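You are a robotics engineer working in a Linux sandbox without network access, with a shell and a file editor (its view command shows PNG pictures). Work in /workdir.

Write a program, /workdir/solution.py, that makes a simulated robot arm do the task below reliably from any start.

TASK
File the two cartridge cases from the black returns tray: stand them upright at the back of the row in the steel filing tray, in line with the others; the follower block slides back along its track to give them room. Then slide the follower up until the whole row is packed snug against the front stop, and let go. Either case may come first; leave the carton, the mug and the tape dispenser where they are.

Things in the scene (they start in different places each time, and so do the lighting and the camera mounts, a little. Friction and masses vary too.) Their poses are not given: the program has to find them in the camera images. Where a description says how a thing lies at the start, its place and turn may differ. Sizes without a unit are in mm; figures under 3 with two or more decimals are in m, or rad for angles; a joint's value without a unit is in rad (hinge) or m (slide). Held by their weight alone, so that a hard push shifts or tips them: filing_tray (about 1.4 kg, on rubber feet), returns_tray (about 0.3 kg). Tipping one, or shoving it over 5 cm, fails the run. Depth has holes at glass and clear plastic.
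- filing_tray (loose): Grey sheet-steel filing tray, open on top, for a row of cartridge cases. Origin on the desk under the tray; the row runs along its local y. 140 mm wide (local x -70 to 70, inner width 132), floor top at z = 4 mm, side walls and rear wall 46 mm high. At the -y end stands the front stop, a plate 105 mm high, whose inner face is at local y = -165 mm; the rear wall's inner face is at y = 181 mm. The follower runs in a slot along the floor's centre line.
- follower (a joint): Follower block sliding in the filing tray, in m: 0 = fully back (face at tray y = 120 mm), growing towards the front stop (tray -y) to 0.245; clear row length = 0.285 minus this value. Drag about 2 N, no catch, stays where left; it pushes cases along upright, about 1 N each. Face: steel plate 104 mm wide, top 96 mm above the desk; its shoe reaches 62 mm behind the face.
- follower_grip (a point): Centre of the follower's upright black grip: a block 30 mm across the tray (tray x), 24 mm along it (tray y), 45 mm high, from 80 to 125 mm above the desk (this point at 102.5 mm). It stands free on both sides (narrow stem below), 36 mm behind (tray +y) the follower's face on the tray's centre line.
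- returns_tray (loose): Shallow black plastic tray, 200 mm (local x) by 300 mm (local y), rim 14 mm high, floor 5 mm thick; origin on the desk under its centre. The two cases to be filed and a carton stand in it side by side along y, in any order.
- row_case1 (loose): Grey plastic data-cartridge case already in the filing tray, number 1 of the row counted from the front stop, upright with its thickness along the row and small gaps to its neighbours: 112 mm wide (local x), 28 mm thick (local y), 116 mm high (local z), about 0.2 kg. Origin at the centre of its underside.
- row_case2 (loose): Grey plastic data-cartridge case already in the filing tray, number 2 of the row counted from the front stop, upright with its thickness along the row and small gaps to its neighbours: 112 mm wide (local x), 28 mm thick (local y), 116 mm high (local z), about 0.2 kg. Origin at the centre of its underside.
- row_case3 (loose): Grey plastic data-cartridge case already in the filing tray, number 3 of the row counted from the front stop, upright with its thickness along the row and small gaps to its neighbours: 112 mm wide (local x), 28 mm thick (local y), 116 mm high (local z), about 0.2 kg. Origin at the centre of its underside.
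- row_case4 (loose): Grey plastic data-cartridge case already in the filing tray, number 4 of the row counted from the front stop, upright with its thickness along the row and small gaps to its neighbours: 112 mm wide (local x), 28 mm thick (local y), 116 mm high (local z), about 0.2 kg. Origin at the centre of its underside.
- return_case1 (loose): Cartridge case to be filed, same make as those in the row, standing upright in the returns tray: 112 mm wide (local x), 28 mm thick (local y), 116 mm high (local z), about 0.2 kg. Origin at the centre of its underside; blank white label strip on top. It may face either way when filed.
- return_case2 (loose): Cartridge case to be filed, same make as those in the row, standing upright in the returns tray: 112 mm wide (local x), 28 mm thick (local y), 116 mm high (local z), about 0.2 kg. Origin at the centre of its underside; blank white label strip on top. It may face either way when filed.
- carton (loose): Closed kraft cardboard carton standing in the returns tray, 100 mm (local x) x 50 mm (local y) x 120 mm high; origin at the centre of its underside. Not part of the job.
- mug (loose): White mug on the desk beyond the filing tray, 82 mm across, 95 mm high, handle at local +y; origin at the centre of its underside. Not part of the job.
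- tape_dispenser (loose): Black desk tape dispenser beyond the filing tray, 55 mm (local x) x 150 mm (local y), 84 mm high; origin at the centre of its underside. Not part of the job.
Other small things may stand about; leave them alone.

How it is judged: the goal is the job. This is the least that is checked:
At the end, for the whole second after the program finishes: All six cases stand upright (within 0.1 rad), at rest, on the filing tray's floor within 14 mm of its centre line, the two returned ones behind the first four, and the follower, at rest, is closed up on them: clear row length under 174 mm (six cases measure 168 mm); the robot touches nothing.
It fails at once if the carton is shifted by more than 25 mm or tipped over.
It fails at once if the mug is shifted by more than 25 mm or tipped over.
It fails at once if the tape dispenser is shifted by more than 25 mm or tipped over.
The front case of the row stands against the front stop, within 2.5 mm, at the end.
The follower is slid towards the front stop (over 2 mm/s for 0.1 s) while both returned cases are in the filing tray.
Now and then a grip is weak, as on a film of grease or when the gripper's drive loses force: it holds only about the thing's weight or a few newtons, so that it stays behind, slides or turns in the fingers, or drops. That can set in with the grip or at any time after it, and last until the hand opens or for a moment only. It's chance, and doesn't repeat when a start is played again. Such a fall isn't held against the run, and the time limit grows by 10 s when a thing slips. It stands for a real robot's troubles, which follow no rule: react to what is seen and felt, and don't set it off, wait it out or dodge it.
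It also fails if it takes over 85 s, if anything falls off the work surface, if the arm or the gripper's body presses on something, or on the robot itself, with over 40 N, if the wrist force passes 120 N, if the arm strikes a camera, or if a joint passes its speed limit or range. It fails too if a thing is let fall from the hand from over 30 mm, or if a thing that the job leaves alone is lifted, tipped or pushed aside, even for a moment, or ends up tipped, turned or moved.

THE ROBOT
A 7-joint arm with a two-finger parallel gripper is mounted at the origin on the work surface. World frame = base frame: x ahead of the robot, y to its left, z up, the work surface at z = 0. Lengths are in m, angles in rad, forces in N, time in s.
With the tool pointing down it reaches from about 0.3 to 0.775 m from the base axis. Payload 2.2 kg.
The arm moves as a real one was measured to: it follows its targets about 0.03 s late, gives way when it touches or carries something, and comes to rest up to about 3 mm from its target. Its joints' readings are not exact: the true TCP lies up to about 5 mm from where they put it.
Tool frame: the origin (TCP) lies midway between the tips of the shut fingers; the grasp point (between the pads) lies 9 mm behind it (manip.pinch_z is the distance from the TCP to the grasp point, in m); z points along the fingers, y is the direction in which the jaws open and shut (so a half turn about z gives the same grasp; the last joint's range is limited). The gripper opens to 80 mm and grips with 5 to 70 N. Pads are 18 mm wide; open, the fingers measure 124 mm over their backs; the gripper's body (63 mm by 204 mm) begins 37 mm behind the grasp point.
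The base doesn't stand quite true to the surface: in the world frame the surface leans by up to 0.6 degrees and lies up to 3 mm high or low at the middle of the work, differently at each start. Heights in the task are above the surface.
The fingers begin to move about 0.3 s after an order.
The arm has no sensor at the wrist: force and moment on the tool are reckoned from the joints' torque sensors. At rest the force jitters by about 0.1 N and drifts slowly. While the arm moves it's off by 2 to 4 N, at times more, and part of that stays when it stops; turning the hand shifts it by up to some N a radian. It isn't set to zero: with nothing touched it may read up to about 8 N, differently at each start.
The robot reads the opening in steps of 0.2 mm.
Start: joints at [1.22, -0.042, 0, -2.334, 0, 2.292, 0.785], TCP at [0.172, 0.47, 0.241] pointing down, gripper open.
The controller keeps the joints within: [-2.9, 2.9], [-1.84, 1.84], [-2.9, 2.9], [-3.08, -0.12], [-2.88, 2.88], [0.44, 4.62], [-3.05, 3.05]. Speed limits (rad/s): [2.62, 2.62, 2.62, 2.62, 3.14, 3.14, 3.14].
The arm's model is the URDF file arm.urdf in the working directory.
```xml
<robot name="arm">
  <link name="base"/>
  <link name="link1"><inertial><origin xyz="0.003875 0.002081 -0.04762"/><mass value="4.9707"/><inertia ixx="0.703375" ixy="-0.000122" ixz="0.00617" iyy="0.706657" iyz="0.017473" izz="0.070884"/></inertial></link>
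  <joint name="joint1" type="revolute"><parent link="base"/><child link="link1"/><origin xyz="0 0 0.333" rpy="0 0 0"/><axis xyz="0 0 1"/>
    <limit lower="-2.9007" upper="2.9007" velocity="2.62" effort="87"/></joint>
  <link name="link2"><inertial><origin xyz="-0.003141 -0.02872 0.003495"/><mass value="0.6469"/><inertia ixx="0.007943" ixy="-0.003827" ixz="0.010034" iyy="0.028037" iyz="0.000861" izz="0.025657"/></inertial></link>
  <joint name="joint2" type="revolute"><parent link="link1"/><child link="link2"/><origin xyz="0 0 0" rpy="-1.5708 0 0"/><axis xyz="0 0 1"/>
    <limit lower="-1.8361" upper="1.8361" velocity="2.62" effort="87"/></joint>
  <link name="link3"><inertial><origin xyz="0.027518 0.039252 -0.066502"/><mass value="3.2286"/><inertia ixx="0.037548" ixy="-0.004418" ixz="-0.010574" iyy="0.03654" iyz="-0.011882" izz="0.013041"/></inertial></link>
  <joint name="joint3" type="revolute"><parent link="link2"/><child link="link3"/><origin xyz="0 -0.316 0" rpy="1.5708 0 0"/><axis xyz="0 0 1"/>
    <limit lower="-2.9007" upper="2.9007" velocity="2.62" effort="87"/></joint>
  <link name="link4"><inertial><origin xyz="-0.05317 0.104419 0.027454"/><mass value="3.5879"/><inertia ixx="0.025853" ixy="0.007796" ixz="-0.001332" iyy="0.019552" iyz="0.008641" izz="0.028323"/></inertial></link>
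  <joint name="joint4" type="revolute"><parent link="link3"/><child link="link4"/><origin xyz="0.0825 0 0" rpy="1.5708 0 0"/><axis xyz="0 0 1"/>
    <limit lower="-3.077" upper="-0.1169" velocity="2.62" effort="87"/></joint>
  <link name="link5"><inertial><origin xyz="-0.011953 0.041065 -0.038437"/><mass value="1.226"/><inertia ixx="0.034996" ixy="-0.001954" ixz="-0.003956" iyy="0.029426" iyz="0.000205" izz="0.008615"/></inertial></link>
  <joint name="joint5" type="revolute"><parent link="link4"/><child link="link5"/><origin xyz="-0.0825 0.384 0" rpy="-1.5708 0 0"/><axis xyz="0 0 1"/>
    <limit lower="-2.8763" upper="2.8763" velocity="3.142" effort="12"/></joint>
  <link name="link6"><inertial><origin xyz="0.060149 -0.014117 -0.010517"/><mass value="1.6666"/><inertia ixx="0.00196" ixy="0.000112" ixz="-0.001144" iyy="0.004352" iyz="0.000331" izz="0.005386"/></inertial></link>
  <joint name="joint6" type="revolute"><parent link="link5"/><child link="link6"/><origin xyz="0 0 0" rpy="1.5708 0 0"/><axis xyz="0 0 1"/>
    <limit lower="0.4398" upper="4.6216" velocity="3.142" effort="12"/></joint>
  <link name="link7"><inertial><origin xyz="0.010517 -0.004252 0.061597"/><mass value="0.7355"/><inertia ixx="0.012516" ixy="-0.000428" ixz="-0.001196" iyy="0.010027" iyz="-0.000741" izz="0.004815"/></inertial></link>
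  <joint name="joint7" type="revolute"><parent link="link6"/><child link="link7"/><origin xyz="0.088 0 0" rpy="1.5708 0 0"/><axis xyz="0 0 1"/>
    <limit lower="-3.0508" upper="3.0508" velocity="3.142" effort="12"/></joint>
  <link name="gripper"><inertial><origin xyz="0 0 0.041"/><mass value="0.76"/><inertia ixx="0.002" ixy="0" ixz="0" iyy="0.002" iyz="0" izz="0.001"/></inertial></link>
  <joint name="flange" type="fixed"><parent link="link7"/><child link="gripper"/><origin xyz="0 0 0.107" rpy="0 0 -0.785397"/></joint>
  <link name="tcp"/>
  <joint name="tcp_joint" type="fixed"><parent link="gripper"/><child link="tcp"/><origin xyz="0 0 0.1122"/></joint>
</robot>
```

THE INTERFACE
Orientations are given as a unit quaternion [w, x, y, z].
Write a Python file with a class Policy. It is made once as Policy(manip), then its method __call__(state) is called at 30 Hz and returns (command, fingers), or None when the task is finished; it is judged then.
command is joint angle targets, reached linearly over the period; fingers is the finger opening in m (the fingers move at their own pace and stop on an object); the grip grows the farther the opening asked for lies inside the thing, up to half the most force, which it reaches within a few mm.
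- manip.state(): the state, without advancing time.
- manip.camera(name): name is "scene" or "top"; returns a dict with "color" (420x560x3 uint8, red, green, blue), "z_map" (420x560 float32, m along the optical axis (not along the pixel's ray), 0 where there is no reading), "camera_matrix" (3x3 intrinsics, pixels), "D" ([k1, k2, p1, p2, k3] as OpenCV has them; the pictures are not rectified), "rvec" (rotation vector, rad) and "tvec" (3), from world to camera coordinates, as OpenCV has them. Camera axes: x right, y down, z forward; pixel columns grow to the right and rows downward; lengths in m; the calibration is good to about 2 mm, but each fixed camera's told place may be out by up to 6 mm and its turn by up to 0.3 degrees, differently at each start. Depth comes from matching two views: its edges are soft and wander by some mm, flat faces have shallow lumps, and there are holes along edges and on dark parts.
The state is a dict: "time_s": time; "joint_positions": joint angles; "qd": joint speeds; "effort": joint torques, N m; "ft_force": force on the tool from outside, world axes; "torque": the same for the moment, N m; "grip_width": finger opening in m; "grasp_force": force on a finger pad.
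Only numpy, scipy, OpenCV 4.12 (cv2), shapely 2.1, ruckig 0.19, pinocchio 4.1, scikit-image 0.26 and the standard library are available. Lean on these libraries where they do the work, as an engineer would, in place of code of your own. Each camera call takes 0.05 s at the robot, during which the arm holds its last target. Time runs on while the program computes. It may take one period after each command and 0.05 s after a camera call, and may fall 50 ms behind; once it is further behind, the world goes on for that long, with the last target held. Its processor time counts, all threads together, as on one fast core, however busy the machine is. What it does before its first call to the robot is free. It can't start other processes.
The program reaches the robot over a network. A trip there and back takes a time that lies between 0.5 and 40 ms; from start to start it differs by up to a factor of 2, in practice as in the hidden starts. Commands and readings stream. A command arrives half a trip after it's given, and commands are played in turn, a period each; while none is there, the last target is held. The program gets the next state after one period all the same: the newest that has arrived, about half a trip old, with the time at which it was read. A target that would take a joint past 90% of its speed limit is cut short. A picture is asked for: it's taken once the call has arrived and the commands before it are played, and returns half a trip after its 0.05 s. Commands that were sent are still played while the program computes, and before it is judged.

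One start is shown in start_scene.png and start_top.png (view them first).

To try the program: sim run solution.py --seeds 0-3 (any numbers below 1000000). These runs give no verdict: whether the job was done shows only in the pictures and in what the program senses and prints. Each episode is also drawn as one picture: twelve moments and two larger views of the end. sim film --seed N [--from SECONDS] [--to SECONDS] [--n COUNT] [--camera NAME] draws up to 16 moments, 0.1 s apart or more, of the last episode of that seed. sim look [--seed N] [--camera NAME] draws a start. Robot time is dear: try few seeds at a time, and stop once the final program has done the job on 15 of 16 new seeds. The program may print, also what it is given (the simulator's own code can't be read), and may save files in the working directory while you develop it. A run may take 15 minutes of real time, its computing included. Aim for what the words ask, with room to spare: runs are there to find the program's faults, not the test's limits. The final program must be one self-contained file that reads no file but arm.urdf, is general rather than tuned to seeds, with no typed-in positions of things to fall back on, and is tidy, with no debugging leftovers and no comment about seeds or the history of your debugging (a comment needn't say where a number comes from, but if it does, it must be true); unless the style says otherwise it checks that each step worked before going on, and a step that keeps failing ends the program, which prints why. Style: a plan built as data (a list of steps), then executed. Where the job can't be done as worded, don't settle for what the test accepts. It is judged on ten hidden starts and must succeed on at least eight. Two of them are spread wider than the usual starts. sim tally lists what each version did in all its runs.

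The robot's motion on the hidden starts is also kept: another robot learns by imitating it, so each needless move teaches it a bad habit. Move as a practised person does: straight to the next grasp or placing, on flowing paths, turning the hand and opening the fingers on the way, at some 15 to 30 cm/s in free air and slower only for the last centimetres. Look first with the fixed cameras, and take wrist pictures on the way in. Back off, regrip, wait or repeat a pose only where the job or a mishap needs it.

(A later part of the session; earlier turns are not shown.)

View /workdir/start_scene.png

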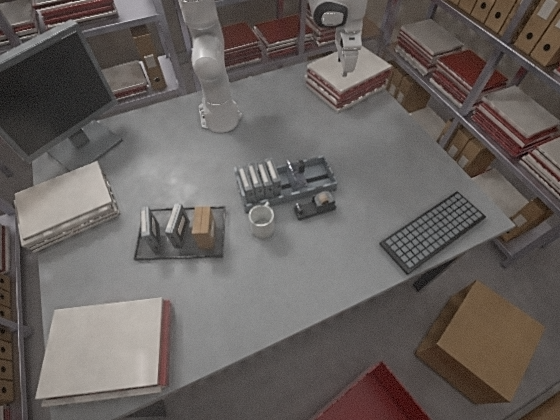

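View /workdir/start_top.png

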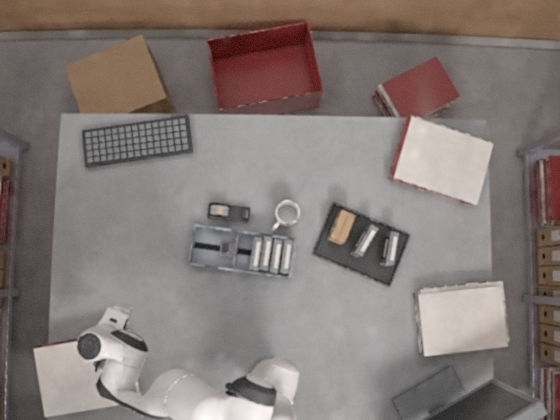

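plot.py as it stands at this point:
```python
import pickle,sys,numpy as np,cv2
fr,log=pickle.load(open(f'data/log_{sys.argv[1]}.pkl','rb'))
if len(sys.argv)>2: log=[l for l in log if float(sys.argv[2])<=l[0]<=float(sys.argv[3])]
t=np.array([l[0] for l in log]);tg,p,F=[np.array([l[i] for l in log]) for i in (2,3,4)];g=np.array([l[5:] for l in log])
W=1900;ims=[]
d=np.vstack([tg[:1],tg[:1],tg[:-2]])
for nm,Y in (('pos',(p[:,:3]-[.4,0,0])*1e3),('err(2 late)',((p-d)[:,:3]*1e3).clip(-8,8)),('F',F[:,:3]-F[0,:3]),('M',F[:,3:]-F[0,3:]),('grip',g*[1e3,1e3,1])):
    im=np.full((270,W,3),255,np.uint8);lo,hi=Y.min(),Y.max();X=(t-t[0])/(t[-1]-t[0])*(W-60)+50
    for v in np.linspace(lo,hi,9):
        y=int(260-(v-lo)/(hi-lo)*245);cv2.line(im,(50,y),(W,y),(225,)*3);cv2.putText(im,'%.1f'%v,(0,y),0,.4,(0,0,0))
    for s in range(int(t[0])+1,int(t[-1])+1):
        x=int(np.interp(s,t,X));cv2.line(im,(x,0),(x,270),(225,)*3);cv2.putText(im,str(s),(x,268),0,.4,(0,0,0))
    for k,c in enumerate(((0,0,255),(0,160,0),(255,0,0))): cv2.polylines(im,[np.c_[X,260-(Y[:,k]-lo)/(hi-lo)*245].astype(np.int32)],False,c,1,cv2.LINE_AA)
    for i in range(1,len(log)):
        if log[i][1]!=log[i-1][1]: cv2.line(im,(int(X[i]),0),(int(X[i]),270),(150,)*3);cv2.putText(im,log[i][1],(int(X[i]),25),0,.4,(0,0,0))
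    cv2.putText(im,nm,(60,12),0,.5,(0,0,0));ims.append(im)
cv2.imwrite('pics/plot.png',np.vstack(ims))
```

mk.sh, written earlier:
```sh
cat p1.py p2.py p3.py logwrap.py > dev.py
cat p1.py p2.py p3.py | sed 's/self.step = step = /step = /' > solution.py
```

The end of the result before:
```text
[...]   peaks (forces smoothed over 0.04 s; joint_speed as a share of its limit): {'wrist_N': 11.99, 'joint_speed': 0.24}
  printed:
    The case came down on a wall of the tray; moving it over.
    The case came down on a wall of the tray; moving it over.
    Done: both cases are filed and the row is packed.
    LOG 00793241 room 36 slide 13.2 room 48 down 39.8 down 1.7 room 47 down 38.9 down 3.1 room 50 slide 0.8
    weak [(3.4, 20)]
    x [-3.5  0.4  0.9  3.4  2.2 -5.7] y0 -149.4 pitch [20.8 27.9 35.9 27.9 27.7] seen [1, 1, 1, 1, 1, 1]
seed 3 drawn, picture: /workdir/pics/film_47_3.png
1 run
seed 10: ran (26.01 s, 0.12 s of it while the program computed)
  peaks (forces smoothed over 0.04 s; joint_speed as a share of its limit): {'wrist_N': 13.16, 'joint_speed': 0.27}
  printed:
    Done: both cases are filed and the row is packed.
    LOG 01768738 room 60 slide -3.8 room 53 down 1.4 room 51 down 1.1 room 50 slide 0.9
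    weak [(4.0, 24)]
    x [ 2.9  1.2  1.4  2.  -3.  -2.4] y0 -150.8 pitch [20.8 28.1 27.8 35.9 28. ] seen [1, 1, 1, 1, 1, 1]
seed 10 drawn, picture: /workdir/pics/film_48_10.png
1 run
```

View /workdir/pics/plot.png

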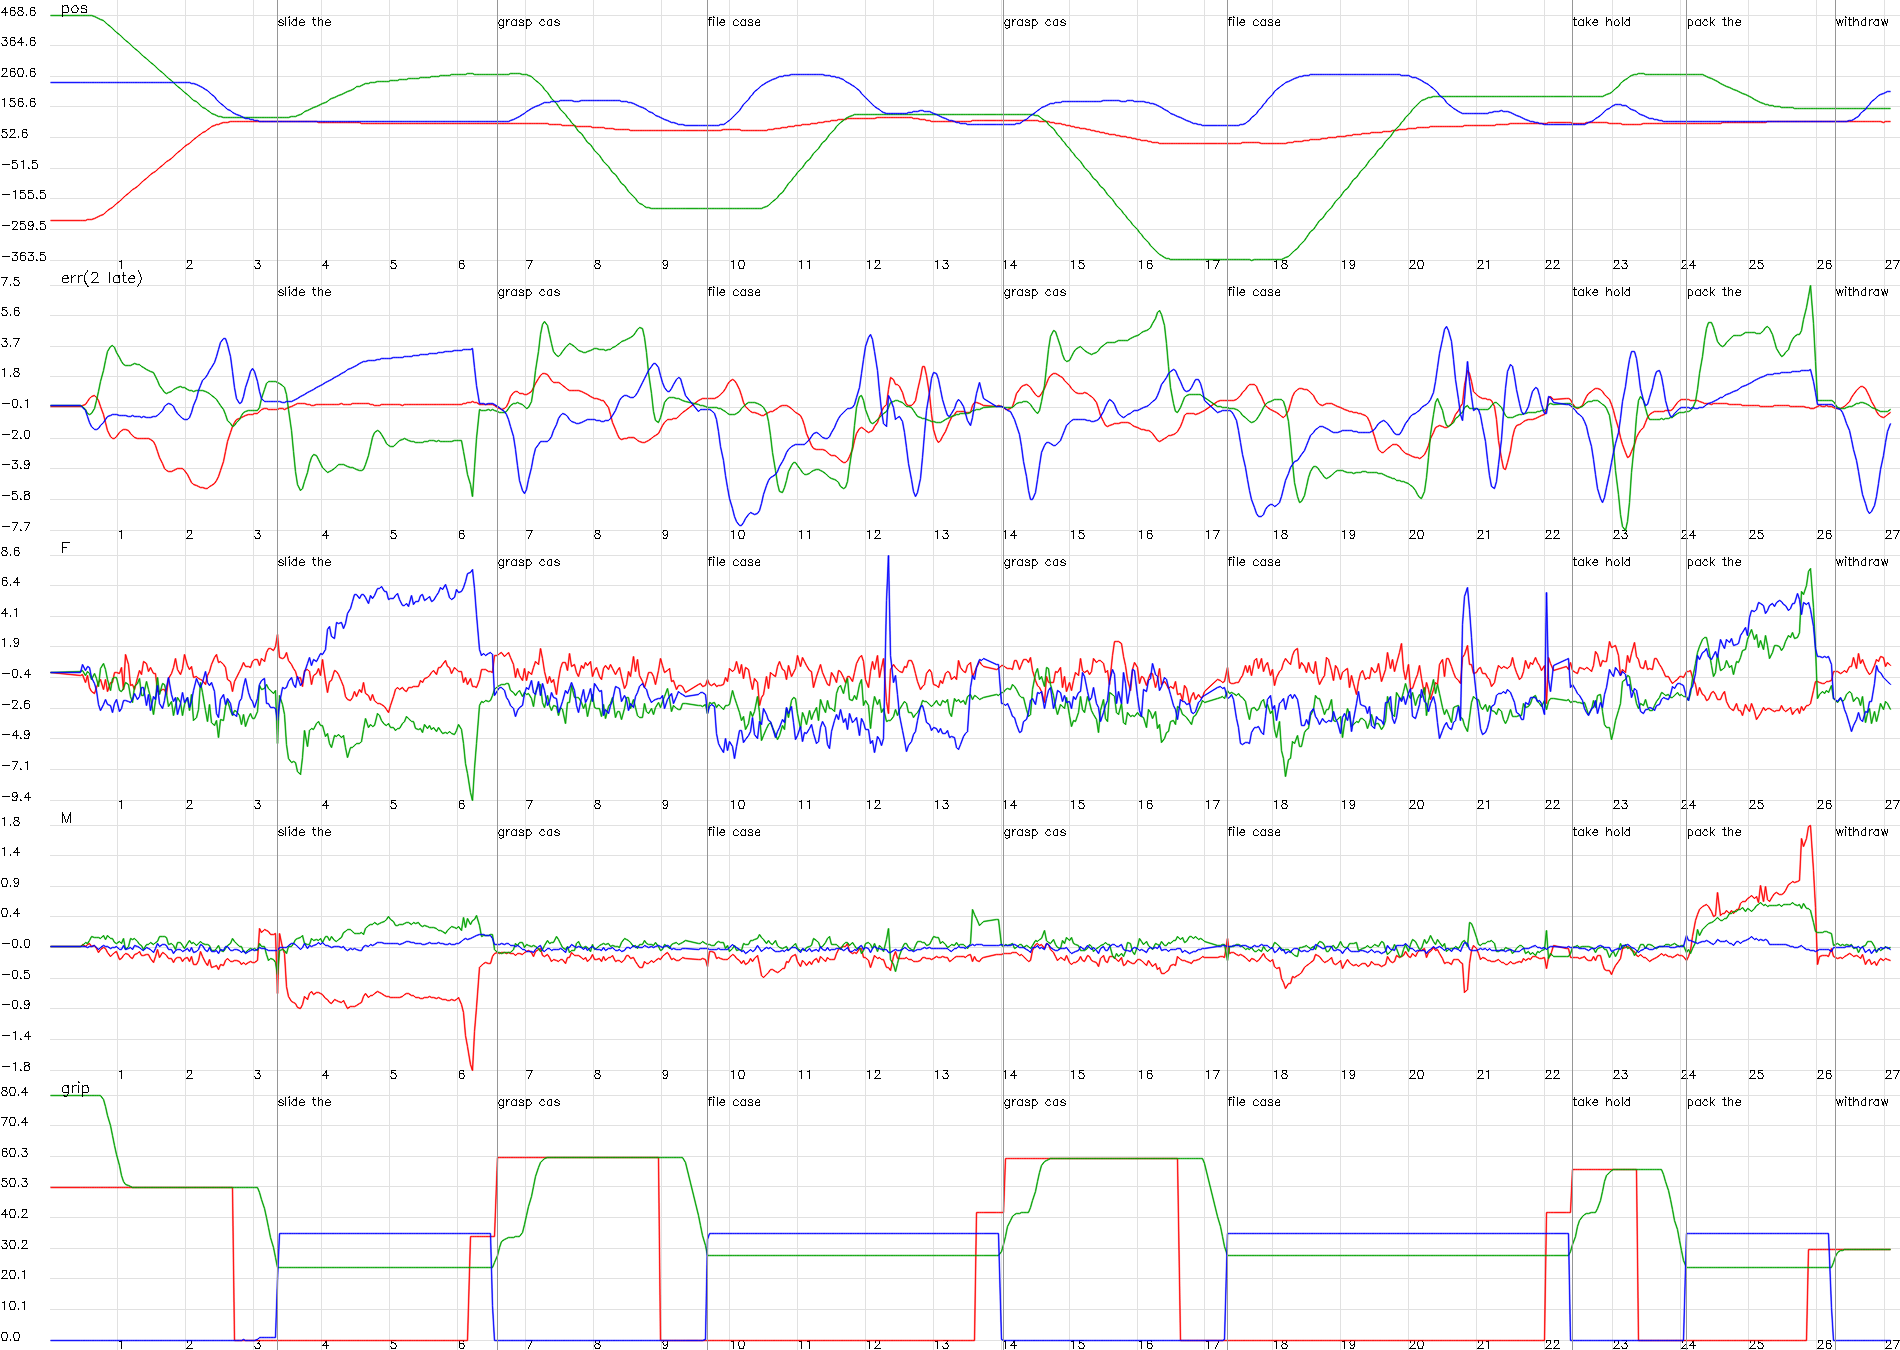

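```bash
cd /workdir; sh mk.sh; cat > inj2.txt <<'E'
_Q=Policy
class Policy(_Q):
    n=0;k=0;weak=False
    def file_case(s,slot):
        s.n+=1;s.k=0
        yield from _Q.file_case(s,slot)
    def __call__(s,st):
        s.k+=1
        if s.n==1 and s.k==8: s.weak=True
        if st['grip_width']>.03: s.weak=False
        if s.weak: st=dict(st,grasp_force=3.)
        r=_Q.__call__(s,st)
        if r and s.n==3 and s.k<12: r=(s.q0,.034)
        elif r:
            if s.n==3 and s.k<30: r=(s.q0+(r[0]-s.q0)*(s.k-11)/19,r[1] if s.k>14 else .034)
            else: s.q0=r[0]
        return r
E
cat dev.py inj2.txt > inj.py; sim run inj.py --seeds 101 | tee out.txt; python3 plot.py $(grep -o 'LOG [0-9]*' out.txt | cut -c5-)
python3 - <<'E'
import pickle
fr,log=pickle.load(open('data/log_02395480.pkl','rb'))
print([(round(l[0],1),round(l[6]*1e3,1),round(l[7])) for l in log if 8.5<l[0]<13][::5])
E
```

View /workdir/pics/plot.png

```bash
cd /workdir; cat solution.py
```

```text
seed 101: stopped at 85.00 s: out of time (85.0 s, 0.12 s of it while the program computed)
  peaks (forces smoothed over 0.04 s; joint_speed as a share of its limit): {'wrist_N': 22.16, 'joint_speed': 0.29}
  printed:
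    'file case 5' failed: the grip went weak
    'file case 6' failed: the case slipped out of the fingers
      at 20.125
    A fingertip came down on something; moving over.
    A fingertip came down on something; moving over.
    'pack the row' failed: the row was not felt to close up
      at 33.275
    A fingertip came down on something; moving over.
    A fingertip came down on something; moving over.
    A fingertip came down on something; moving over.
    A fingertip came down on something; moving over.
    'grasp case 6' failed: the fingers find no way down
      at 44.125
    'withdraw and check the row' failed: 5 cases stand in the row, not 6
      at 50.1417
    A fingertip came down on something; moving over.
    A fingertip came down on something; moving over.
    A fingertip came down on something; moving over.
    'take hold of the follower' failed: the fingers find no way down
      at 54.5083
    A fingertip came down on something; moving over.
    A fingertip came down on something; moving over.
    A fingertip came down on something; moving over.
    A fingertip came down on something; moving over.
    'grasp case 6' failed: the fingers find no way down
      at 64.9583
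    'withdraw and check the row' failed: 5 cases stand in the row, not 6
      at 70.9417
    A fingertip came down on something; moving over.
    A fingertip came down on something; moving over.
    A fingertip came down on something; moving over.
    'take hold of the follower' failed: the fingers find no way down
      at 75.3083
    A fingertip came down on something; moving over.
    A fingertip came down on something; moving over.
    A fingertip came down on something; moving over.
seed 101 drawn, picture: /workdir/pics/film_49_101.png
1 run
[(8.5, 36.9, 0), (8.7, 27.8, 35), (8.8, 27.8, 29), (9.0, 27.8, 28), (9.2, 27.8, 28), (9.3, 27.8, 28), (9.5, 27.8, 28), (9.7, 27.8, 28), (9.8, 27.8, 28), (10.0, 27.8, 28), (10.2, 27.8, 28), (10.3, 27.8, 28), (10.5, 27.8, 28), (10.7, 27.8, 28), (10.8, 27.8, 28), (11.0, 27.8, 28), (11.2, 27.8, 28), (11.3, 27.8, 28), (11.5, 27.8, 28), (11.7, 27.8, 28), (11.8, 27.8, 28), (12.0, 27.8, 28), (12.2, 27.8, 35), (12.5, 33.9, 0), (12.7, 41.6, 0), (12.8, 41.8, 0)]
Traceback (most recent call last):
  File "/workdir/plot.py", line 2, in <module>
    fr,log=pickle.load(open(f'data/log_{sys.argv[1]}.pkl','rb'))
                                        ~~~~~~~~^^^
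IndexError: list index out of range
```

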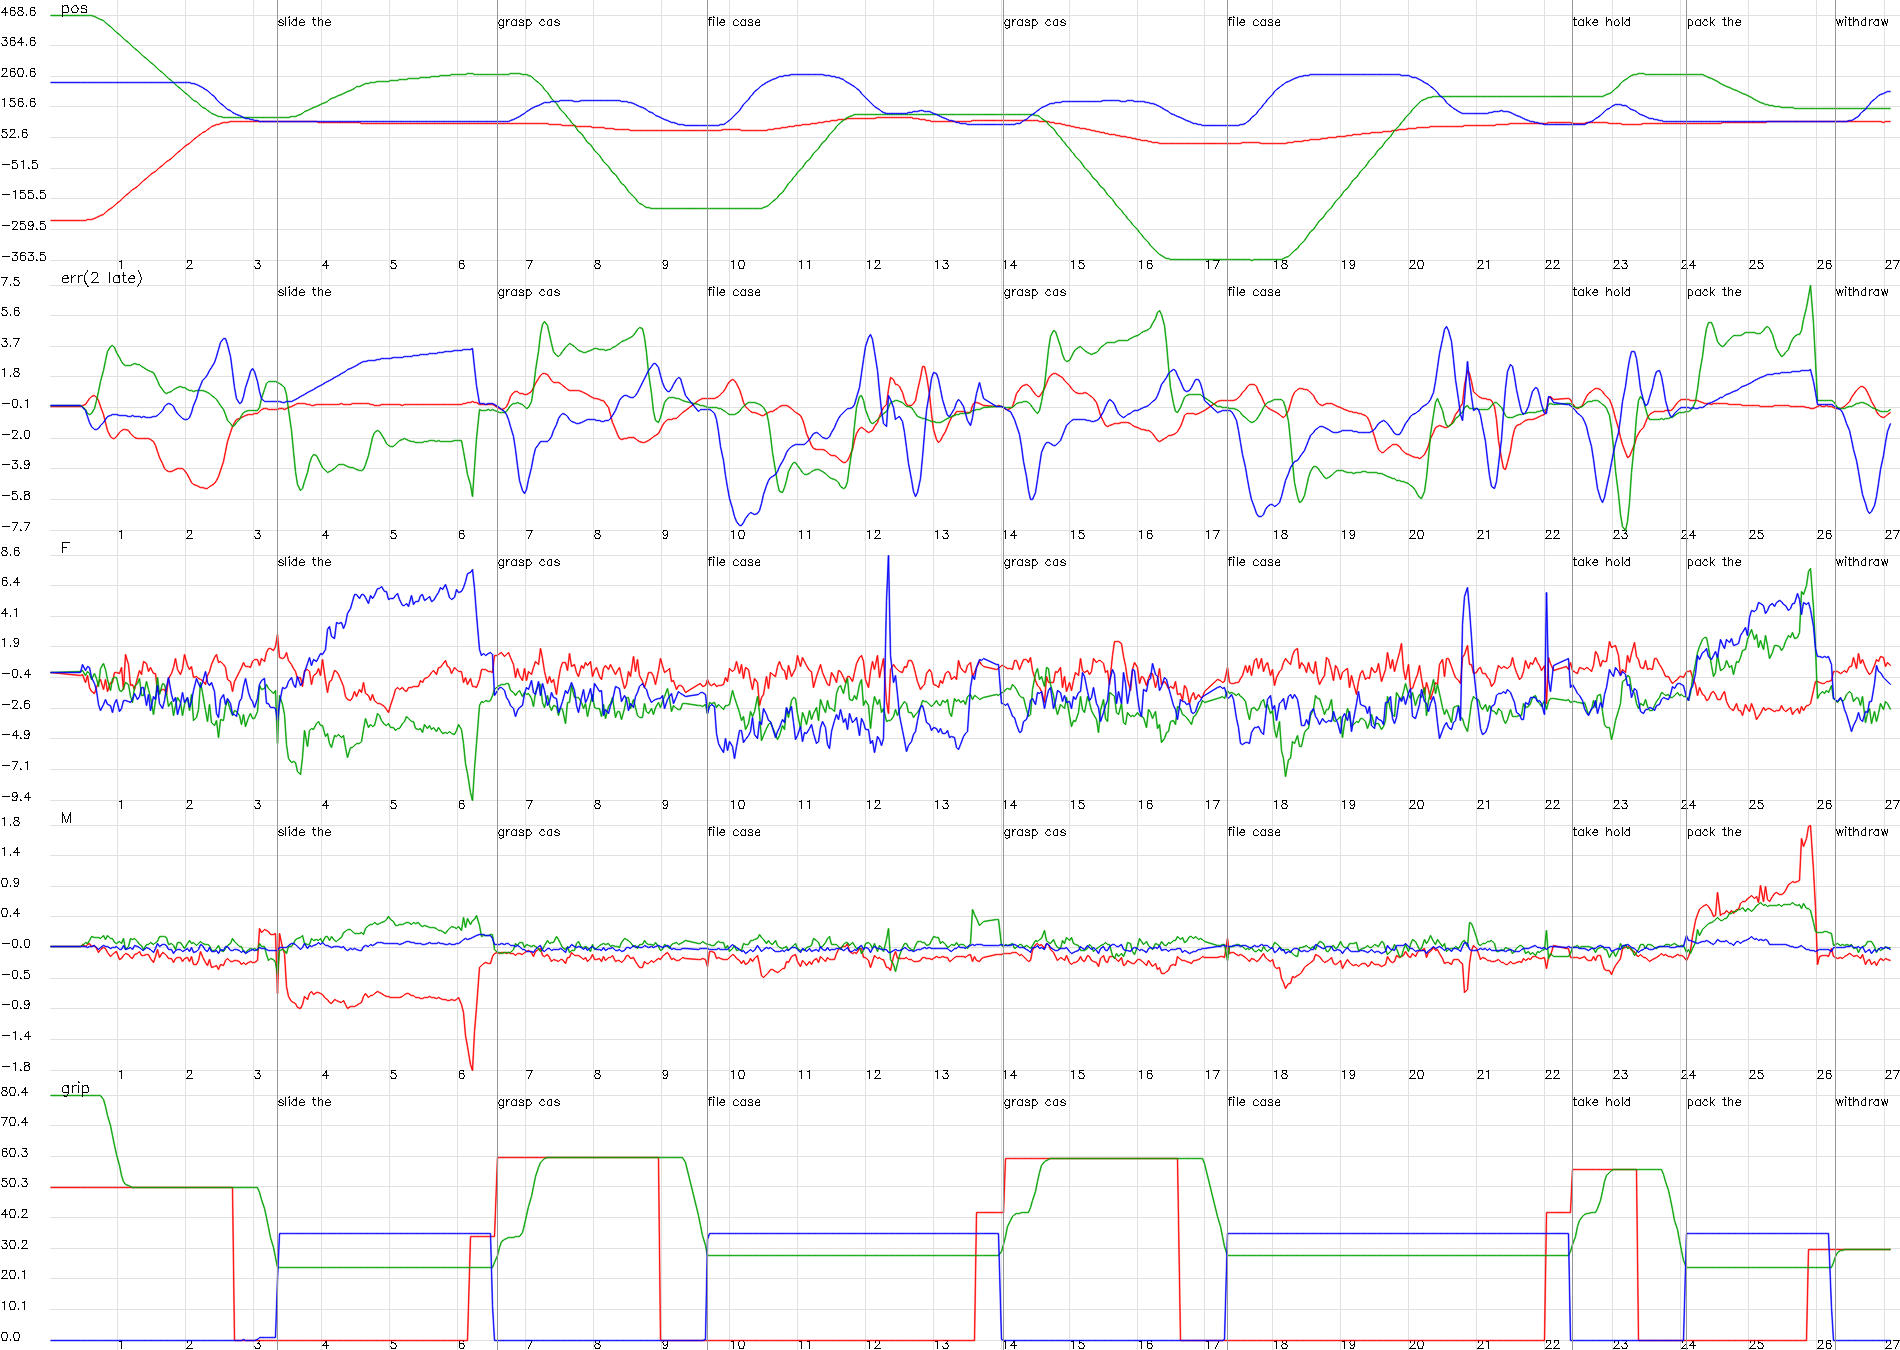

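```text
"""File two cartridge cases at the back of the row and close the follower up on them.

The cameras give the layout, the layout gives a plan (a list of Steps), and the steps are
executed in turn. Each step checks its own result and is tried again if it went wrong.
Lengths are in m, angles in rad, forces in N. Heights are above the desk.
"""
from collections import Counter, deque
from contextlib import suppress
from dataclasses import dataclass
from itertools import product
from typing import Callable

import cv2
import numpy as np
import pinocchio as pin
from scipy import ndimage, optimize, special
from scipy.sparse.csgraph import connected_components
from scipy.spatial.distance import cdist

DT = 1 / 30
UP = np.array([0.0, 0.0, 1.0])

# The things. Places along the filing tray are in its own frame.
CASE_WIDTH, CASE_THICK, CASE_HEIGHT = 0.112, 0.028, 0.116
CASE_TOP = 0.1205
LABEL_LENGTH, LABEL_WIDTH, LABEL_OFF_CENTRE = 0.081, 0.013, 0.004
LABEL_LINE = np.linspace([-LABEL_LENGTH / 2, 0], [LABEL_LENGTH / 2, 0], 15)
ROW_CASES, ALL_CASES = 4, 6
FRONT_STOP_Y, REAR_WALL_Y, SIDE_WALL_X, WALL_TOP = -0.165, 0.183, 0.068, 0.046
TRAY_FLOOR, FACE_BACK_Y = 0.004, 0.120
GRIP_BEHIND_FACE, GRIP_THICK, GRIP_TOP = 0.036, 0.024, 0.125
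GRIP_BACK_Y = FACE_BACK_Y + GRIP_BEHIND_FACE
TALLEST = 0.125

# Plan views of the desk: rows run along world x, columns along world y.
CELL = 0.002
MAP_CORNER = np.array([0.15, -0.65])
MAP_SHAPE = (350, 650)
SCENE_TRUST = 0.65  # the nearer camera suffers less from an error in its turn


class StepFailed(Exception):
    """A step did not work; the message says why."""


@dataclass(eq=False)
class Pose:
    """Place and turn of a thing on the desk."""
    xy: np.ndarray
    yaw: float

    @property
    def axes(self):
        c, s = np.cos(self.yaw), np.sin(self.yaw)
        return np.array([[c, s], [-s, c]])

    def world(self, local):
        return self.xy + np.asarray(local) @ self.axes

    def local(self, world):
        return (np.asarray(world) - self.xy) @ self.axes.T


@dataclass(eq=False)
class Case(Pose):
    label: np.ndarray  # where its label was seen
    clarity: float     # the label's contrast over the misfit of its model


def half_turn_near(yaw, reference):
    """The angle nearest to the reference that equals yaw up to half turns."""
    return reference + (yaw - reference + np.pi / 2) % np.pi - np.pi / 2


# ------------------------------------------------------------------------------ seeing

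def cell_places(mask, window):
    """World places of the set cells of a mask cut from a plan view."""
    return MAP_CORNER + CELL * (np.argwhere(mask) + [s.start for s in window])


def sample(view, places):
    """Values of a plan view at world places."""
    cells = np.moveaxis((places - MAP_CORNER) / CELL, -1, 0)
    return ndimage.map_coordinates(view, cells, order=1)


class Camera:
    """A fixed camera and its latest picture, as colours and heights above the desk."""

    def __init__(self, manip, name):
        self.manip, self.name = manip, name
        shot = manip.camera(name)
        self.matrix, self.distortion = np.array(shot["camera_matrix"]), np.array(shot["D"])
        self.rotation = cv2.Rodrigues(np.array(shot["rvec"], float))[0]
        self.centre = -self.rotation.T @ np.ravel(shot["tvec"])
        shape = shot["z_map"].shape
        pixels = np.dstack(np.indices(shape, np.float32)[::-1]).reshape(-1, 1, 2)
        flat = cv2.undistortPoints(pixels, self.matrix, self.distortion).reshape(*shape, 2)
        self.rays = cv2.transform(flat, self.rotation.T)
        self.to_world = np.eye(3)  # corrects this camera's idea of places on the desk
        self.desk = None           # z = desk . (x, y, 1)
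        self.develop([shot, manip.camera(name)])

    def look(self):
        self.develop([self.manip.camera(self.name)])

    def develop(self, shots):
        readings = sum((s["z_map"] > 0).astype(np.float32) for s in shots)
        depth = sum(s["z_map"] for s in shots) / np.maximum(readings, 1)
        self.colour = sum(s["color"].astype(np.float32) for s in shots) / len(shots)
        self.cloud = self.rays * depth[..., None] + self.centre.astype(np.float32)
        if self.desk is None:
            self.desk = self.fit_desk()
        a, b, c = self.desk
        self.height = cv2.transform(self.cloud, np.array([[-a, -b, 1, -c]])) * (readings > 0)

    def fit_desk(self):
        points = self.cloud[::3, ::3].reshape(-1, 3)
        cells = (points[:, :2] - MAP_CORNER) / CELL
        points = points[((cells > 0) & (cells < MAP_SHAPE)).all(1)]
        terms, plane = np.c_[points[:, :2], np.ones(len(points))], np.zeros(3)
        for band in (0.03, 0.012, 0.008, 0.007, 0.007):
            near = abs(terms @ plane - points[:, 2]) < band
            plane = np.linalg.lstsq(terms[near], points[near, 2], rcond=None)[0]
        return plane

    def plan_view(self, image, height):
        """The image as seen from straight above, true to scale at the given height."""
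        cell_to_world = np.array([[0, CELL, MAP_CORNER[0]], [CELL, 0, MAP_CORNER[1]], [0, 0, 1]])
        to_ray = np.array([[1, 0, 0], [0, 1, 0], self.desk])
        to_ray[:, 2] += height * UP - self.centre
        warp = self.rotation @ to_ray @ np.linalg.inv(self.to_world) @ cell_to_world
        maps = cv2.initUndistortRectifyMap(self.matrix, self.distortion, np.linalg.inv(warp),
                                           np.eye(3), MAP_SHAPE[::-1], cv2.CV_32FC1)
        return cv2.remap(image, *maps, cv2.INTER_LINEAR)

    def places_between(self, low, high):
        """World places of all that is seen between two heights."""
        places = self.cloud[(self.height > low) & (self.height < high), :2]
        return places @ self.to_world[:2, :2].T + self.to_world[:2, 2]

    def find_cases(self):
        """Poses of the upright cases, found by the white label strips on their tops."""
        red, green, blue = cv2.split(self.plan_view(self.colour, CASE_TOP))
        white = np.minimum(np.minimum(red, green), blue)
        self.tops = self.plan_view(self.height, CASE_TOP)
        relief = cv2.morphologyEx(white, cv2.MORPH_TOPHAT, np.ones((11, 11)))
        level = cv2.dilate(np.uint8(abs(self.tops - CASE_TOP) < 0.02), np.ones((5, 5)))
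        relief *= level & (blue > 0.72 * red)
        strips = (relief > 8) & (relief > 0.55 * cv2.dilate(relief, np.ones((15, 15))))
        blobs, _ = ndimage.label(strips)
        cases = []
        for number, window in enumerate(ndimage.find_objects(blobs), 1):
            places = cell_places(blobs[window] == number, window)
            if len(places) < 100:
                continue
            spread, axes = np.linalg.eigh(np.cov(places.T))
            width, length = np.sqrt(12 * spread)
            if 0.068 < length < 0.120 and 0.008 < width < CASE_THICK:
                guess = Pose(places.mean(0), np.arctan2(axes[1, 1], axes[0, 1]))
                label, clarity = fit_label(white, guess)
                if clarity > 5.5 and self.shows_whole_top(label):
                    middle = case_middle(label, white, self.centre)
                    cases.append(Case(middle, label.yaw, label.xy, clarity))
        return sorted(cases, key=lambda case: -case.clarity)[:ALL_CASES]

    def shows_whole_top(self, label):
        lines = 1.2 * LABEL_LINE + np.array([[[0, y]] for y in (-0.007, 0, 0.007)])
        heights = sample(self.tops, label.world(lines)) - CASE_TOP
        return np.median(heights, axis=1).max() > -0.012 and heights.max() < 0.04

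    def align(self, seen, true):
        """Take on the shift and turn that bring the seen places onto the true ones."""
        a, b = seen - seen.mean(0), true - true.mean(0)
        damping = 0.01  # places that lie close together say little about the turn
        turn = np.sum(a[:, 0] * b[:, 1] - a[:, 1] * b[:, 0]) / (np.sum(a * a) + damping)
        rotation = Pose(np.zeros(2), turn).axes.T
        self.to_world[:2] = np.c_[rotation, true.mean(0) - rotation @ seen.mean(0)]


def fit_label(white, pose):
    """Refine a pose by fitting a blurred bright strip; also returns how clear the strip is."""
    patch = np.mgrid[-0.050:0.0501:CELL, -0.012:0.0121:CELL].reshape(2, -1).T
    half_size = np.array([LABEL_LENGTH, LABEL_WIDTH]) / 2

    def misfit(p, values):
        local = Pose(p[:2], p[2]).local(patch)
        strip = special.expit((half_size - abs(local)) / 0.0014).prod(1)
        light = 1 + p[7] * patch[:, 0] / 0.05
        return light * (p[3] * strip + np.polyval(p[4:7], patch[:, 1] / 0.012)) - values

    for _ in range(2):
        values = sample(white, pose.world(patch)).astype(float)
        guess = [0, 0, 0, np.ptp(values), 0, 0, values.min(), 0]
        p = optimize.leastsq(misfit, guess, (values,), ftol=1e-3, full_output=True)[0]
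        pose = Pose(pose.world(p[:2]), half_turn_near(pose.yaw + p[2], 0))
    return pose, p[3] / max(misfit(p, values).std(), 2)


def case_middle(label, white, eye):
    """The label lies off centre, so the grey of the top reaches farther out on one side of it.
    On the side towards the camera, the case's face can pass for more of the top."""
    grey = sample(white, label.world(list(product((-0.049, 0.049), (-0.003, 0, 0.003))))).mean()
    near = np.copysign(1, label.local(eye[:2])[1])
    odd_near, odd_far = (abs(sample(white, label.world(1.2 * LABEL_LINE + [0, y])) - grey).mean()
                         for y in (near * 0.0135, -near * 0.0135))
    side = near if odd_far > odd_near + 0.05 * grey else -near
    return label.world([0, side * LABEL_OFF_CENTRE])


def fit_tray(walls, row):
    """Pose of the filing tray, from a plan view of thin walls and the cases standing in it."""
    side = np.linspace(-0.01, REAR_WALL_Y - 0.01, 30)
    outline = np.array([(x, y) for x in (-SIDE_WALL_X, SIDE_WALL_X) for y in side]
                       + [(x, REAR_WALL_Y) for x in np.linspace(-0.055, 0.055, 24)])
    steps = np.linspace(-1, 1, 9)
    shifts = np.array(list(product(steps, steps)))
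    yaw = np.mean([half_turn_near(case.yaw, row[0].yaw) for case in row])
    middle = np.mean([case.xy for case in row], 0)
    fits = []
    for turn in (yaw, yaw + np.pi):
        pose = Pose(middle, turn)
        front = min(pose.local(case.xy)[1] for case in row) - CASE_THICK / 2
        pose = Pose(pose.world([0, front - FRONT_STOP_Y]), turn)
        for reach in (0.018, 0.006, 0.002):
            trials = []
            for step in steps:
                turned = Pose(pose.xy, pose.yaw + 6 * reach * step)
                scores = sample(walls, turned.world(outline + reach * shifts[:, None])).mean(1)
                place = turned.world(reach * shifts[scores.argmax()])
                trials.append((scores.max(), Pose(place, turned.yaw)))
            score, pose = max(trials, key=lambda trial: trial[0])
        fits.append((score, pose))
    score, pose = max(fits, key=lambda fit: fit[0])
    if score < WALL_TOP / 5:
        raise StepFailed("the filing tray's walls are not to be seen around the row")
    return pose


def refine_tray(tray, floor, row, grip_y):
    """Depth edges wander, so true up the pose on the dark slot in the floor and on the row."""
    across = np.linspace(-0.02, 0.02, 41)
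    slot = []
    for y in np.arange(grip_y + 0.05, REAR_WALL_Y - 0.015, 0.008):
        shade = sample(floor, tray.world([(x, y) for x in across]))
        beside = min(shade[:5].mean(), shade[-5:].mean())
        dark = np.maximum((beside + shade.min()) / 2 - shade, 0)
        if shade.min() < 0.8 * beside:
            slot.append((dark @ across / dark.sum(), y))
    rear = np.median(slot, 0) if slot else np.array([0, FACE_BACK_Y])
    places = tray.local([case.xy for case in row])
    run = rear - places.mean(0)
    case_turn = np.mean([half_turn_near(case.yaw - tray.yaw, 0) for case in row])
    turn = (case_turn - run[0] / run[1]) / 2
    # The front case stands a few mm from the stop. The stop's edge hides which way it faces.
    front = min(row, key=lambda case: tray.local(case.xy)[1])
    front.xy = front.label + np.median([c.xy - c.label for c in row if c is not front], axis=0)
    front_gap = tray.local(front.xy)[1] - CASE_THICK / 2 - FRONT_STOP_Y
    along = 0.85 * np.clip(front_gap - np.clip(front_gap, 0.003, 0.005), -0.009, 0.009)
    return Pose(tray.world([rear[0] + turn * rear[1], along]), tray.yaw + turn)


class Layout:
    """What is known of the desk: the filing tray, its follower and the upright cases."""

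    def __init__(self, manip):
        self.top, self.scene = Camera(manip, "top"), Camera(manip, "scene")
        self.cases = self.align_cameras()
        self.require_all_standing()
        heights = self.top.plan_view(self.top.height, WALL_TOP)
        walls = cv2.morphologyEx(heights.clip(0, WALL_TOP), cv2.MORPH_TOPHAT, np.ones((11, 11)))
        floor = self.top.plan_view(self.top.colour, TRAY_FLOOR)[..., 1]
        row = self.find_row()
        self.tray = fit_tray(cv2.GaussianBlur(walls, (0, 0), 1), row)
        self.tray = refine_tray(self.tray, floor, row, self.find_grip())
        self.grip_y = self.find_grip()
        self.in_sight = list(self.cases)
        tall = self.top.places_between(0.085, 0.16)
        half_size = np.array([CASE_WIDTH, CASE_THICK]) / 2 + 0.01
        self.bystanders = tall[np.all([(abs(case.local(tall)) > half_size).any(1)
                                       for case in self.cases], axis=0)]

    def align_cameras(self):
        """Bring both cameras to their weighted mean, and return the cases that they see."""
        above, aslant = self.top.find_cases(), self.scene.find_cases()
        pairs = [(a.xy, b.xy) for a, b in product(above, aslant)
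                 if np.linalg.norm(a.xy - b.xy) < 0.03]
        if not pairs:
            return max(above, aslant, key=len)
        a, b = np.swapaxes(pairs, 0, 1)
        agree = max(cdist(a - b, a - b) < 0.006, key=np.sum)
        a, b = a[agree], b[agree]
        mean = a + SCENE_TRUST * (b - a)
        self.top.align(a, mean)
        self.scene.align(b, mean)
        return self.distinct(self.top.find_cases() + self.scene.find_cases())[:ALL_CASES]

    @staticmethod
    def distinct(cases):
        """The first sighting of each case."""
        kept = []
        for case in cases:
            if all(np.linalg.norm(case.xy - other.xy) > 0.7 * CASE_THICK for other in kept):
                kept.append(case)
        return kept

    def find_row(self):
        places = [case.xy for case in self.cases]
        _, group = connected_components(cdist(places, places) < 2 * CASE_THICK)
        row = [c for c, g in zip(self.cases, group) if g == np.bincount(group).argmax()]
        if len(row) != ROW_CASES:
            raise StepFailed(f"the row seems to hold {len(row)} cases, not {ROW_CASES}")
        return row

    def find_grip(self):
        """Place of the follower's grip along the tray."""
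        for camera in (self.top, self.scene):
            x, y = self.tray.local(camera.places_between(0.108, 0.14)).T
            y = y[(abs(x) < 0.025) & (y > self.row_end() + 0.015) & (y < REAR_WALL_Y)]
< truncated lines 321-509 >
...* stride
            yield self.command(self.target + self.trim)

    def shift(self, by):
        yield from self.follow(pace(line(self.target, self.target + np.r_[by, 0]), FREE_SPEED))

    def jolt(self):
        """Recent change of force and moment, which is free of the readings' slow errors."""
        return self.forces[-1] - np.median(list(self.forces)[:5], axis=0)

    def stalled(self, direction):
        return (self.trail[-1] - self.trail[0]) @ direction < 0.0006

    def is_over(self, goal):
        return np.linalg.norm((self.pose - goal)[:2]) < 0.01


# ------------------------------------------------------------------------------ the job

FINGER_THICK, FINGER_PLAY = 0.016, 0.016
CASE_GRASP_HEIGHT = CASE_TOP - 0.026
GRIP_GRASP_HEIGHT = GRIP_TOP - 0.018
EMPTY_CLEAR_HEIGHT = TALLEST + 0.018
LADEN_CLEAR_HEIGHT = EMPTY_CLEAR_HEIGHT + CASE_GRASP_HEIGHT - TRAY_FLOOR
LOOK_HEIGHT = 0.21
# The joints' readings put places this far round the base axis from where they are (measured
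# by comparing the hand's place with where the cameras then saw the case that it set down).
ARM_FRAME = Pose(np.zeros(2), 0.009)
CASE_FOOT_LEVER = 0.2  # from the flange, about which moments are read, down to a held case's foot
MAX_TRIES = 3


class WeakGrip(StepFailed):
    """The case is still in the hand and above its old place, but not held firmly."""


@dataclass
class Step:
    name: str
    action: Callable
    args: tuple = ()


class Policy:
    def __init__(self, manip):
        cv2.setNumThreads(1)
        self.manip, self.arm, self.layout = manip, Arm(), None
        self.offset = np.zeros(2)  # from where the cameras see a place to where the arm finds it
        self.taken_from = None     # where the case in the hand stood
        self.commands = self.run()

    def __call__(self, state):
        self.arm.sense(state)
        return next(self.commands, None)

    def make_plan(self):
        """The steps that remain to be done, given the layout."""
        layout, plan = self.layout, []
        cases = sorted(layout.unfiled(), key=lambda case: -layout.room_beside(case).min())
        if cases and layout.grip_y < GRIP_BACK_Y - 0.008:
            plan += [Step("take hold of the follower", self.grasp_follower),
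                     Step("slide the follower back", self.open_up)]
        # Gaps for the fingers; the one at the follower's low plate can be narrower.
        gap = (FACE_BACK_Y - layout.row_end() - len(cases) * CASE_THICK) / (len(cases) + 0.75)
        for n, case in enumerate(cases, 1):
            y = layout.row_end() + n * (gap + CASE_THICK) - CASE_THICK / 2
            slot, number = Pose(layout.tray.world([0, y]), layout.tray.yaw), len(layout.row()) + n
            plan += [Step(f"grasp case {number}", self.grasp_case, (case.xy,)),
                     Step(f"file case {number}", self.file_case, (slot,))]
        return plan + [Step("take hold of the follower again", self.grasp_follower),
                       Step("pack the row", self.pack),
                       Step("withdraw and check the row", self.inspect)]

    def run(self):
        """Execute the plan. After a failed step: free the hand, look, and plan afresh."""
        failures = Counter()
        try:
            self.layout = self.survey()
            plan = self.make_plan()
            while plan:
                step = plan.pop(0)
                try:
                    yield from step.action(*step.args)
                except StepFailed as why:
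                    print(f"'{step.name}' failed: {why}")
                    failures[step.name] += 1
                    exhausted = failures[step.name] == MAX_TRIES
                    if isinstance(why, WeakGrip) and not exhausted:
                        plan = [Step("renew the grip", self.regrip), step] + plan
                        continue
                    yield from self.recover()
                    if exhausted:
                        raise StepFailed(f"'{step.name}' failed {MAX_TRIES} times") from why
                    plan = self.make_plan()
            print("Done: both cases are filed and the row is packed.")
        except StepFailed as why:
            print(f"Giving up: {why}")

    def survey(self):
        for _ in range(MAX_TRIES - 1):
            try:
                return Layout(self.manip)
            except StepFailed as why:
                print(f"Looking again: {why}")
        return Layout(self.manip)

    # Steps

    def grasp_follower(self):
        """The jaws close along the tray, so they drive the grip by shape and centre it."""
        layout = self.layout
        room = np.array([layout.grip_y - GRIP_THICK / 2 - layout.row_end(), np.inf])
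        grip = Pose(layout.tray.world([0, layout.grip_y]), layout.tray.yaw)
        yield from self.reach_around(grip, GRIP_THICK, GRIP_GRASP_HEIGHT, room)
        yield from self.feel_grasp(GRIP_THICK)

    def open_up(self):
        """Slide the follower to its back stop, which also ties the arm to the cameras' frame."""
        beyond = yield from self.slide(GRIP_BACK_Y, doubt=0.014, drag=4.5, direction=1)
        if beyond is None or abs(beyond) > 0.018:
            raise StepFailed("the follower's back stop was not felt where it should be")
        self.offset += beyond * self.layout.tray.axes[1]
        self.layout.grip_y = GRIP_BACK_Y
        yield from self.let_go(0.005)

    def grasp_case(self, xy):
        case = self.layout.nearest_case(xy)
        room = self.layout.room_beside(case)
        yield from self.reach_around(case, CASE_THICK, CASE_GRASP_HEIGHT, room)
        self.layout.refresh()  # while the fingers close, the filing tray is in view
        yield from self.feel_grasp(CASE_THICK)
        self.layout.require_all_standing()
        self.taken_from = Pose(case.xy, case.yaw)

    def file_case(self, slot):
        arm, layout = self.arm, self.layout
        goal = self.hand_pose(slot, CASE_GRASP_HEIGHT)
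        clear_z = layout.desk_z(slot.xy) + LADEN_CLEAR_HEIGHT
        for _ in range(MAX_TRIES):
            short = yield from self.set_down(goal, clear_z)
            if short < 0.65 * (WALL_TOP - TRAY_FLOOR):
                break
            print("The case came down on a wall of the tray; moving it over.")
            force, moment = arm.jolt().reshape(2, 3)[:, :2]
            away = np.sign(moment @ slot.axes[1] + CASE_FOOT_LEVER * force @ slot.axes[0])
            yield from arm.ease_off()
            goal[:2] += 0.011 * away * slot.axes[0]
            clear_z = arm.pose[2] + 0.012
        else:
            raise StepFailed("the case does not go down to the tray's floor")
        case = layout.nearest_case(self.taken_from.xy)
        case.xy, case.yaw, self.taken_from = slot.xy, slot.yaw, None
        yield from self.let_go(0.007, meanwhile=layout.refresh)
        layout.require_all_standing()

    def regrip(self):
        """Stand the case back where it was and take it again, as far down as before."""
        short = yield from self.put_back()
        yield from self.let_go(0.005)
        yield from self.arm.shift(-max(short, 0) * UP)
        yield from self.feel_grasp(CASE_THICK)

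    def pack(self):
        tray, row = self.layout.tray, self.layout.row()
        stop_y = min(FRONT_STOP_Y, tray.local(row[0].xy)[1] - CASE_THICK / 2)
        doubt = 0.003 + (FRONT_STOP_Y - stop_y)  # more, if the tray seems to have moved
        packed_y = stop_y + ALL_CASES * CASE_THICK + GRIP_BEHIND_FACE
        beyond = yield from self.slide(packed_y, doubt, drag=6.0, direction=-1)
        for n, case in enumerate(row):
            case.xy = tray.world([tray.local(case.xy)[0], stop_y + (n + 0.5) * CASE_THICK])
        if beyond is None:
            raise StepFailed("the row was not felt to close up")
        if beyond < -doubt:
            raise StepFailed(f"the follower jammed {-1000 * beyond:.0f} mm short")
        yield from self.let_go(0.003)

    def inspect(self):
        yield from self.rise()
        self.layout.refresh()
        if len(self.layout.row()) != ALL_CASES:
            raise StepFailed(f"{len(self.layout.row())} cases stand in the row, not {ALL_CASES}")

    def recover(self):
        """Put down what is held, let go, and give way until the cameras see the loose cases."""
        arm, layout = self.arm, self.layout
        if self.taken_from and self.holds(CASE_THICK):
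            with suppress(StepFailed):
                yield from self.put_back()
        self.taken_from = None
        if arm.fingers == 0 and (self.holds(CASE_THICK) or self.holds(GRIP_THICK)):
            yield from self.let_go(0.004)
        yield from self.rise()
        layout.refresh()
        radius = max(np.hypot(*arm.target[:2]) - 0.12, 0.35)
        bearing = np.arctan2(arm.target[1], arm.target[0])
        for angle in (bearing, bearing + 0.7):
            if len(layout.cases) == ALL_CASES and set(layout.unfiled()) <= set(layout.in_sight):
                break
            aside = np.r_[radius * np.cos(angle), radius * np.sin(angle), LADEN_CLEAR_HEIGHT]
            yield from arm.shift(aside - arm.target[:3])
            layout.refresh()
        layout.require_all_standing()
        with suppress(StepFailed):
            layout.grip_y = layout.find_grip()

    # Moves that the steps share

    def hand_pose(self, thing, height):
        """Hand pose with the jaws along the thing's y, the wrist nearest its middle."""
        bearing = np.arctan2(thing.xy[1], thing.xy[0])
        return np.r_[ARM_FRAME.world(thing.xy) + self.offset, self.layout.desk_z(thing.xy) + height,
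                     half_turn_near(thing.yaw, bearing / 2)]

    def holds(self, thickness):
        return abs(self.arm.width - thickness) < 0.004

    def reach_around(self, thing, thickness, height, room):
        """Bring a finger down into the room on either side of a thing, and start closing."""
        arm = self.arm
        play = np.clip((room - FINGER_THICK) / 2, 0.004, FINGER_PLAY)
        clear_z = self.layout.desk_z(thing.xy) + EMPTY_CLEAR_HEIGHT

        def fingers(pose, last):
            if last:
                return 0.0
            return thickness + play.sum() if pose[2] > clear_z - 0.01 else arm.fingers

        def bumped():
            return arm.is_over(goal) and arm.pose[2] < clear_z - 0.008 and arm.jolt()[2] > 9

        for nudge in (0, 0.007, -0.007):
            between = Pose(thing.world([0, (play[1] - play[0]) / 2 + nudge]), thing.yaw)
            goal = self.hand_pose(between, height)
            poses = pace(arch(arm.target, goal, clear_z), FREE_SPEED, [(0.03, NEAR_SPEED)])
            if not (yield from arm.follow(poses, bumped, fingers)):
                self.offset += nudge * thing.axes[1]
                return
            print("A fingertip came down on something; moving over.")
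            arm.fingers = thickness + play.sum()
            yield from arm.ease_off()
            yield from arm.shift((clear_z - arm.target[2]) * UP)
        raise StepFailed("the fingers find no way down")

    def feel_grasp(self, thickness):
        """Wait for a firm hold; a weak one is taken again on the spot."""
        arm = self.arm
        for _ in range(MAX_TRIES):
            arm.fingers = 0.0
            yield from arm.wait(lambda: arm.width < thickness + 0.001, 1.0)
            yield from arm.wait(lambda: arm.firm, 0.2)
            if not self.holds(thickness):
                raise StepFailed(f"the fingers closed to {1000 * arm.width:.0f} mm")
            if arm.firm:
                return
            print("The grip is weak; taking it again.")
            yield from self.let_go(0.003)
        raise StepFailed("the grip stays weak")

    def let_go(self, play, meanwhile=None):
        """Open by some play on either side, making use of the time that the fingers take."""
        arm = self.arm
        held = arm.width
        arm.fingers = held + 2 * play
        yield from arm.ease_off()
        if meanwhile:
            meanwhile()
        yield from arm.wait(lambda: arm.width > held + 0.002, 1.0)

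    def set_down(self, goal, clear_z):
        """Carry the case over and lower it until it bears; returns how far above the goal."""
        arm = self.arm
        start, overtravel = arm.target, 0.012
        poses = pace(arch(start, goal - np.r_[overtravel * UP, 0], clear_z), FREE_SPEED,
                     [(overtravel + WALL_TOP + 0.005, NEAR_SPEED),
                      (overtravel + 0.007, TOUCH_SPEED)])

        def weak_on_lifting():
            return arm.weak_for > 0.12 and arm.is_over(start) and not arm.is_over(goal)

        def bears():
            above, lag = arm.pose[2] - goal[2], arm.pose[2] - arm.target[2]
            if not arm.is_over(goal) or above > TALLEST or lag < 0:
                return False
            felt = arm.jolt()[2] > (5.5 if above < 0.008 else 8)
            return felt or (arm.stalled(-UP) and lag > 0.003 and above < 0.025)

        stopped = yield from arm.follow(
            poses, lambda: not self.holds(CASE_THICK) or weak_on_lifting() or bears())
        if not self.holds(CASE_THICK):
            yield from arm.brake()
            raise StepFailed("the case slipped out of the fingers")
        if weak_on_lifting():
            yield from arm.brake()
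            raise WeakGrip("the grip went weak")
        if not stopped:
            raise StepFailed("no floor was felt under the case")
        return arm.pose[2] - goal[2]

    def put_back(self):
        goal = self.hand_pose(self.taken_from, CASE_GRASP_HEIGHT)
        clear_z = self.arm.target[2] if self.arm.is_over(goal) else LADEN_CLEAR_HEIGHT
        return (yield from self.set_down(goal, clear_z))

    def slide(self, y, doubt, drag, direction):
        """Slide the held follower to a stop that is expected within doubt of tray place y.
        Returns how far beyond y it was felt, or None. The hand leans on the grip a little,
        so that the tray's feet hold."""
        arm, tray = self.arm, self.layout.tray
        ahead = direction * np.r_[tray.axes[1], 0]
        at_rest = np.median(arm.forces, axis=0)[:3]
        stop = self.hand_pose(Pose(tray.world([0, y]), tray.yaw), GRIP_GRASP_HEIGHT - 0.003)
        give = 0.009  # how far the arm yields before the stop is told from the drag
        poses = pace(line(arm.target, stop + np.r_[(doubt + give) * ahead, 0]), SLIDE_SPEED,
                     [(2 * doubt + give + 0.002, TOUCH_SPEED)])

        def beyond():
            return (arm.pose - stop)[:3] @ ahead

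        def blocked():
            push = (at_rest - arm.forces[-1][:3]) @ ahead
            return push > drag + 10 or (arm.stalled(ahead) and push > drag and beyond() > -doubt)

        felt = yield from arm.follow(poses, blocked)
        self.layout.grip_y = y + direction * beyond()
        return beyond() if felt else None

    def rise(self):
        yield from self.arm.shift(max(LOOK_HEIGHT - self.arm.target[2], 0) * UP)
```

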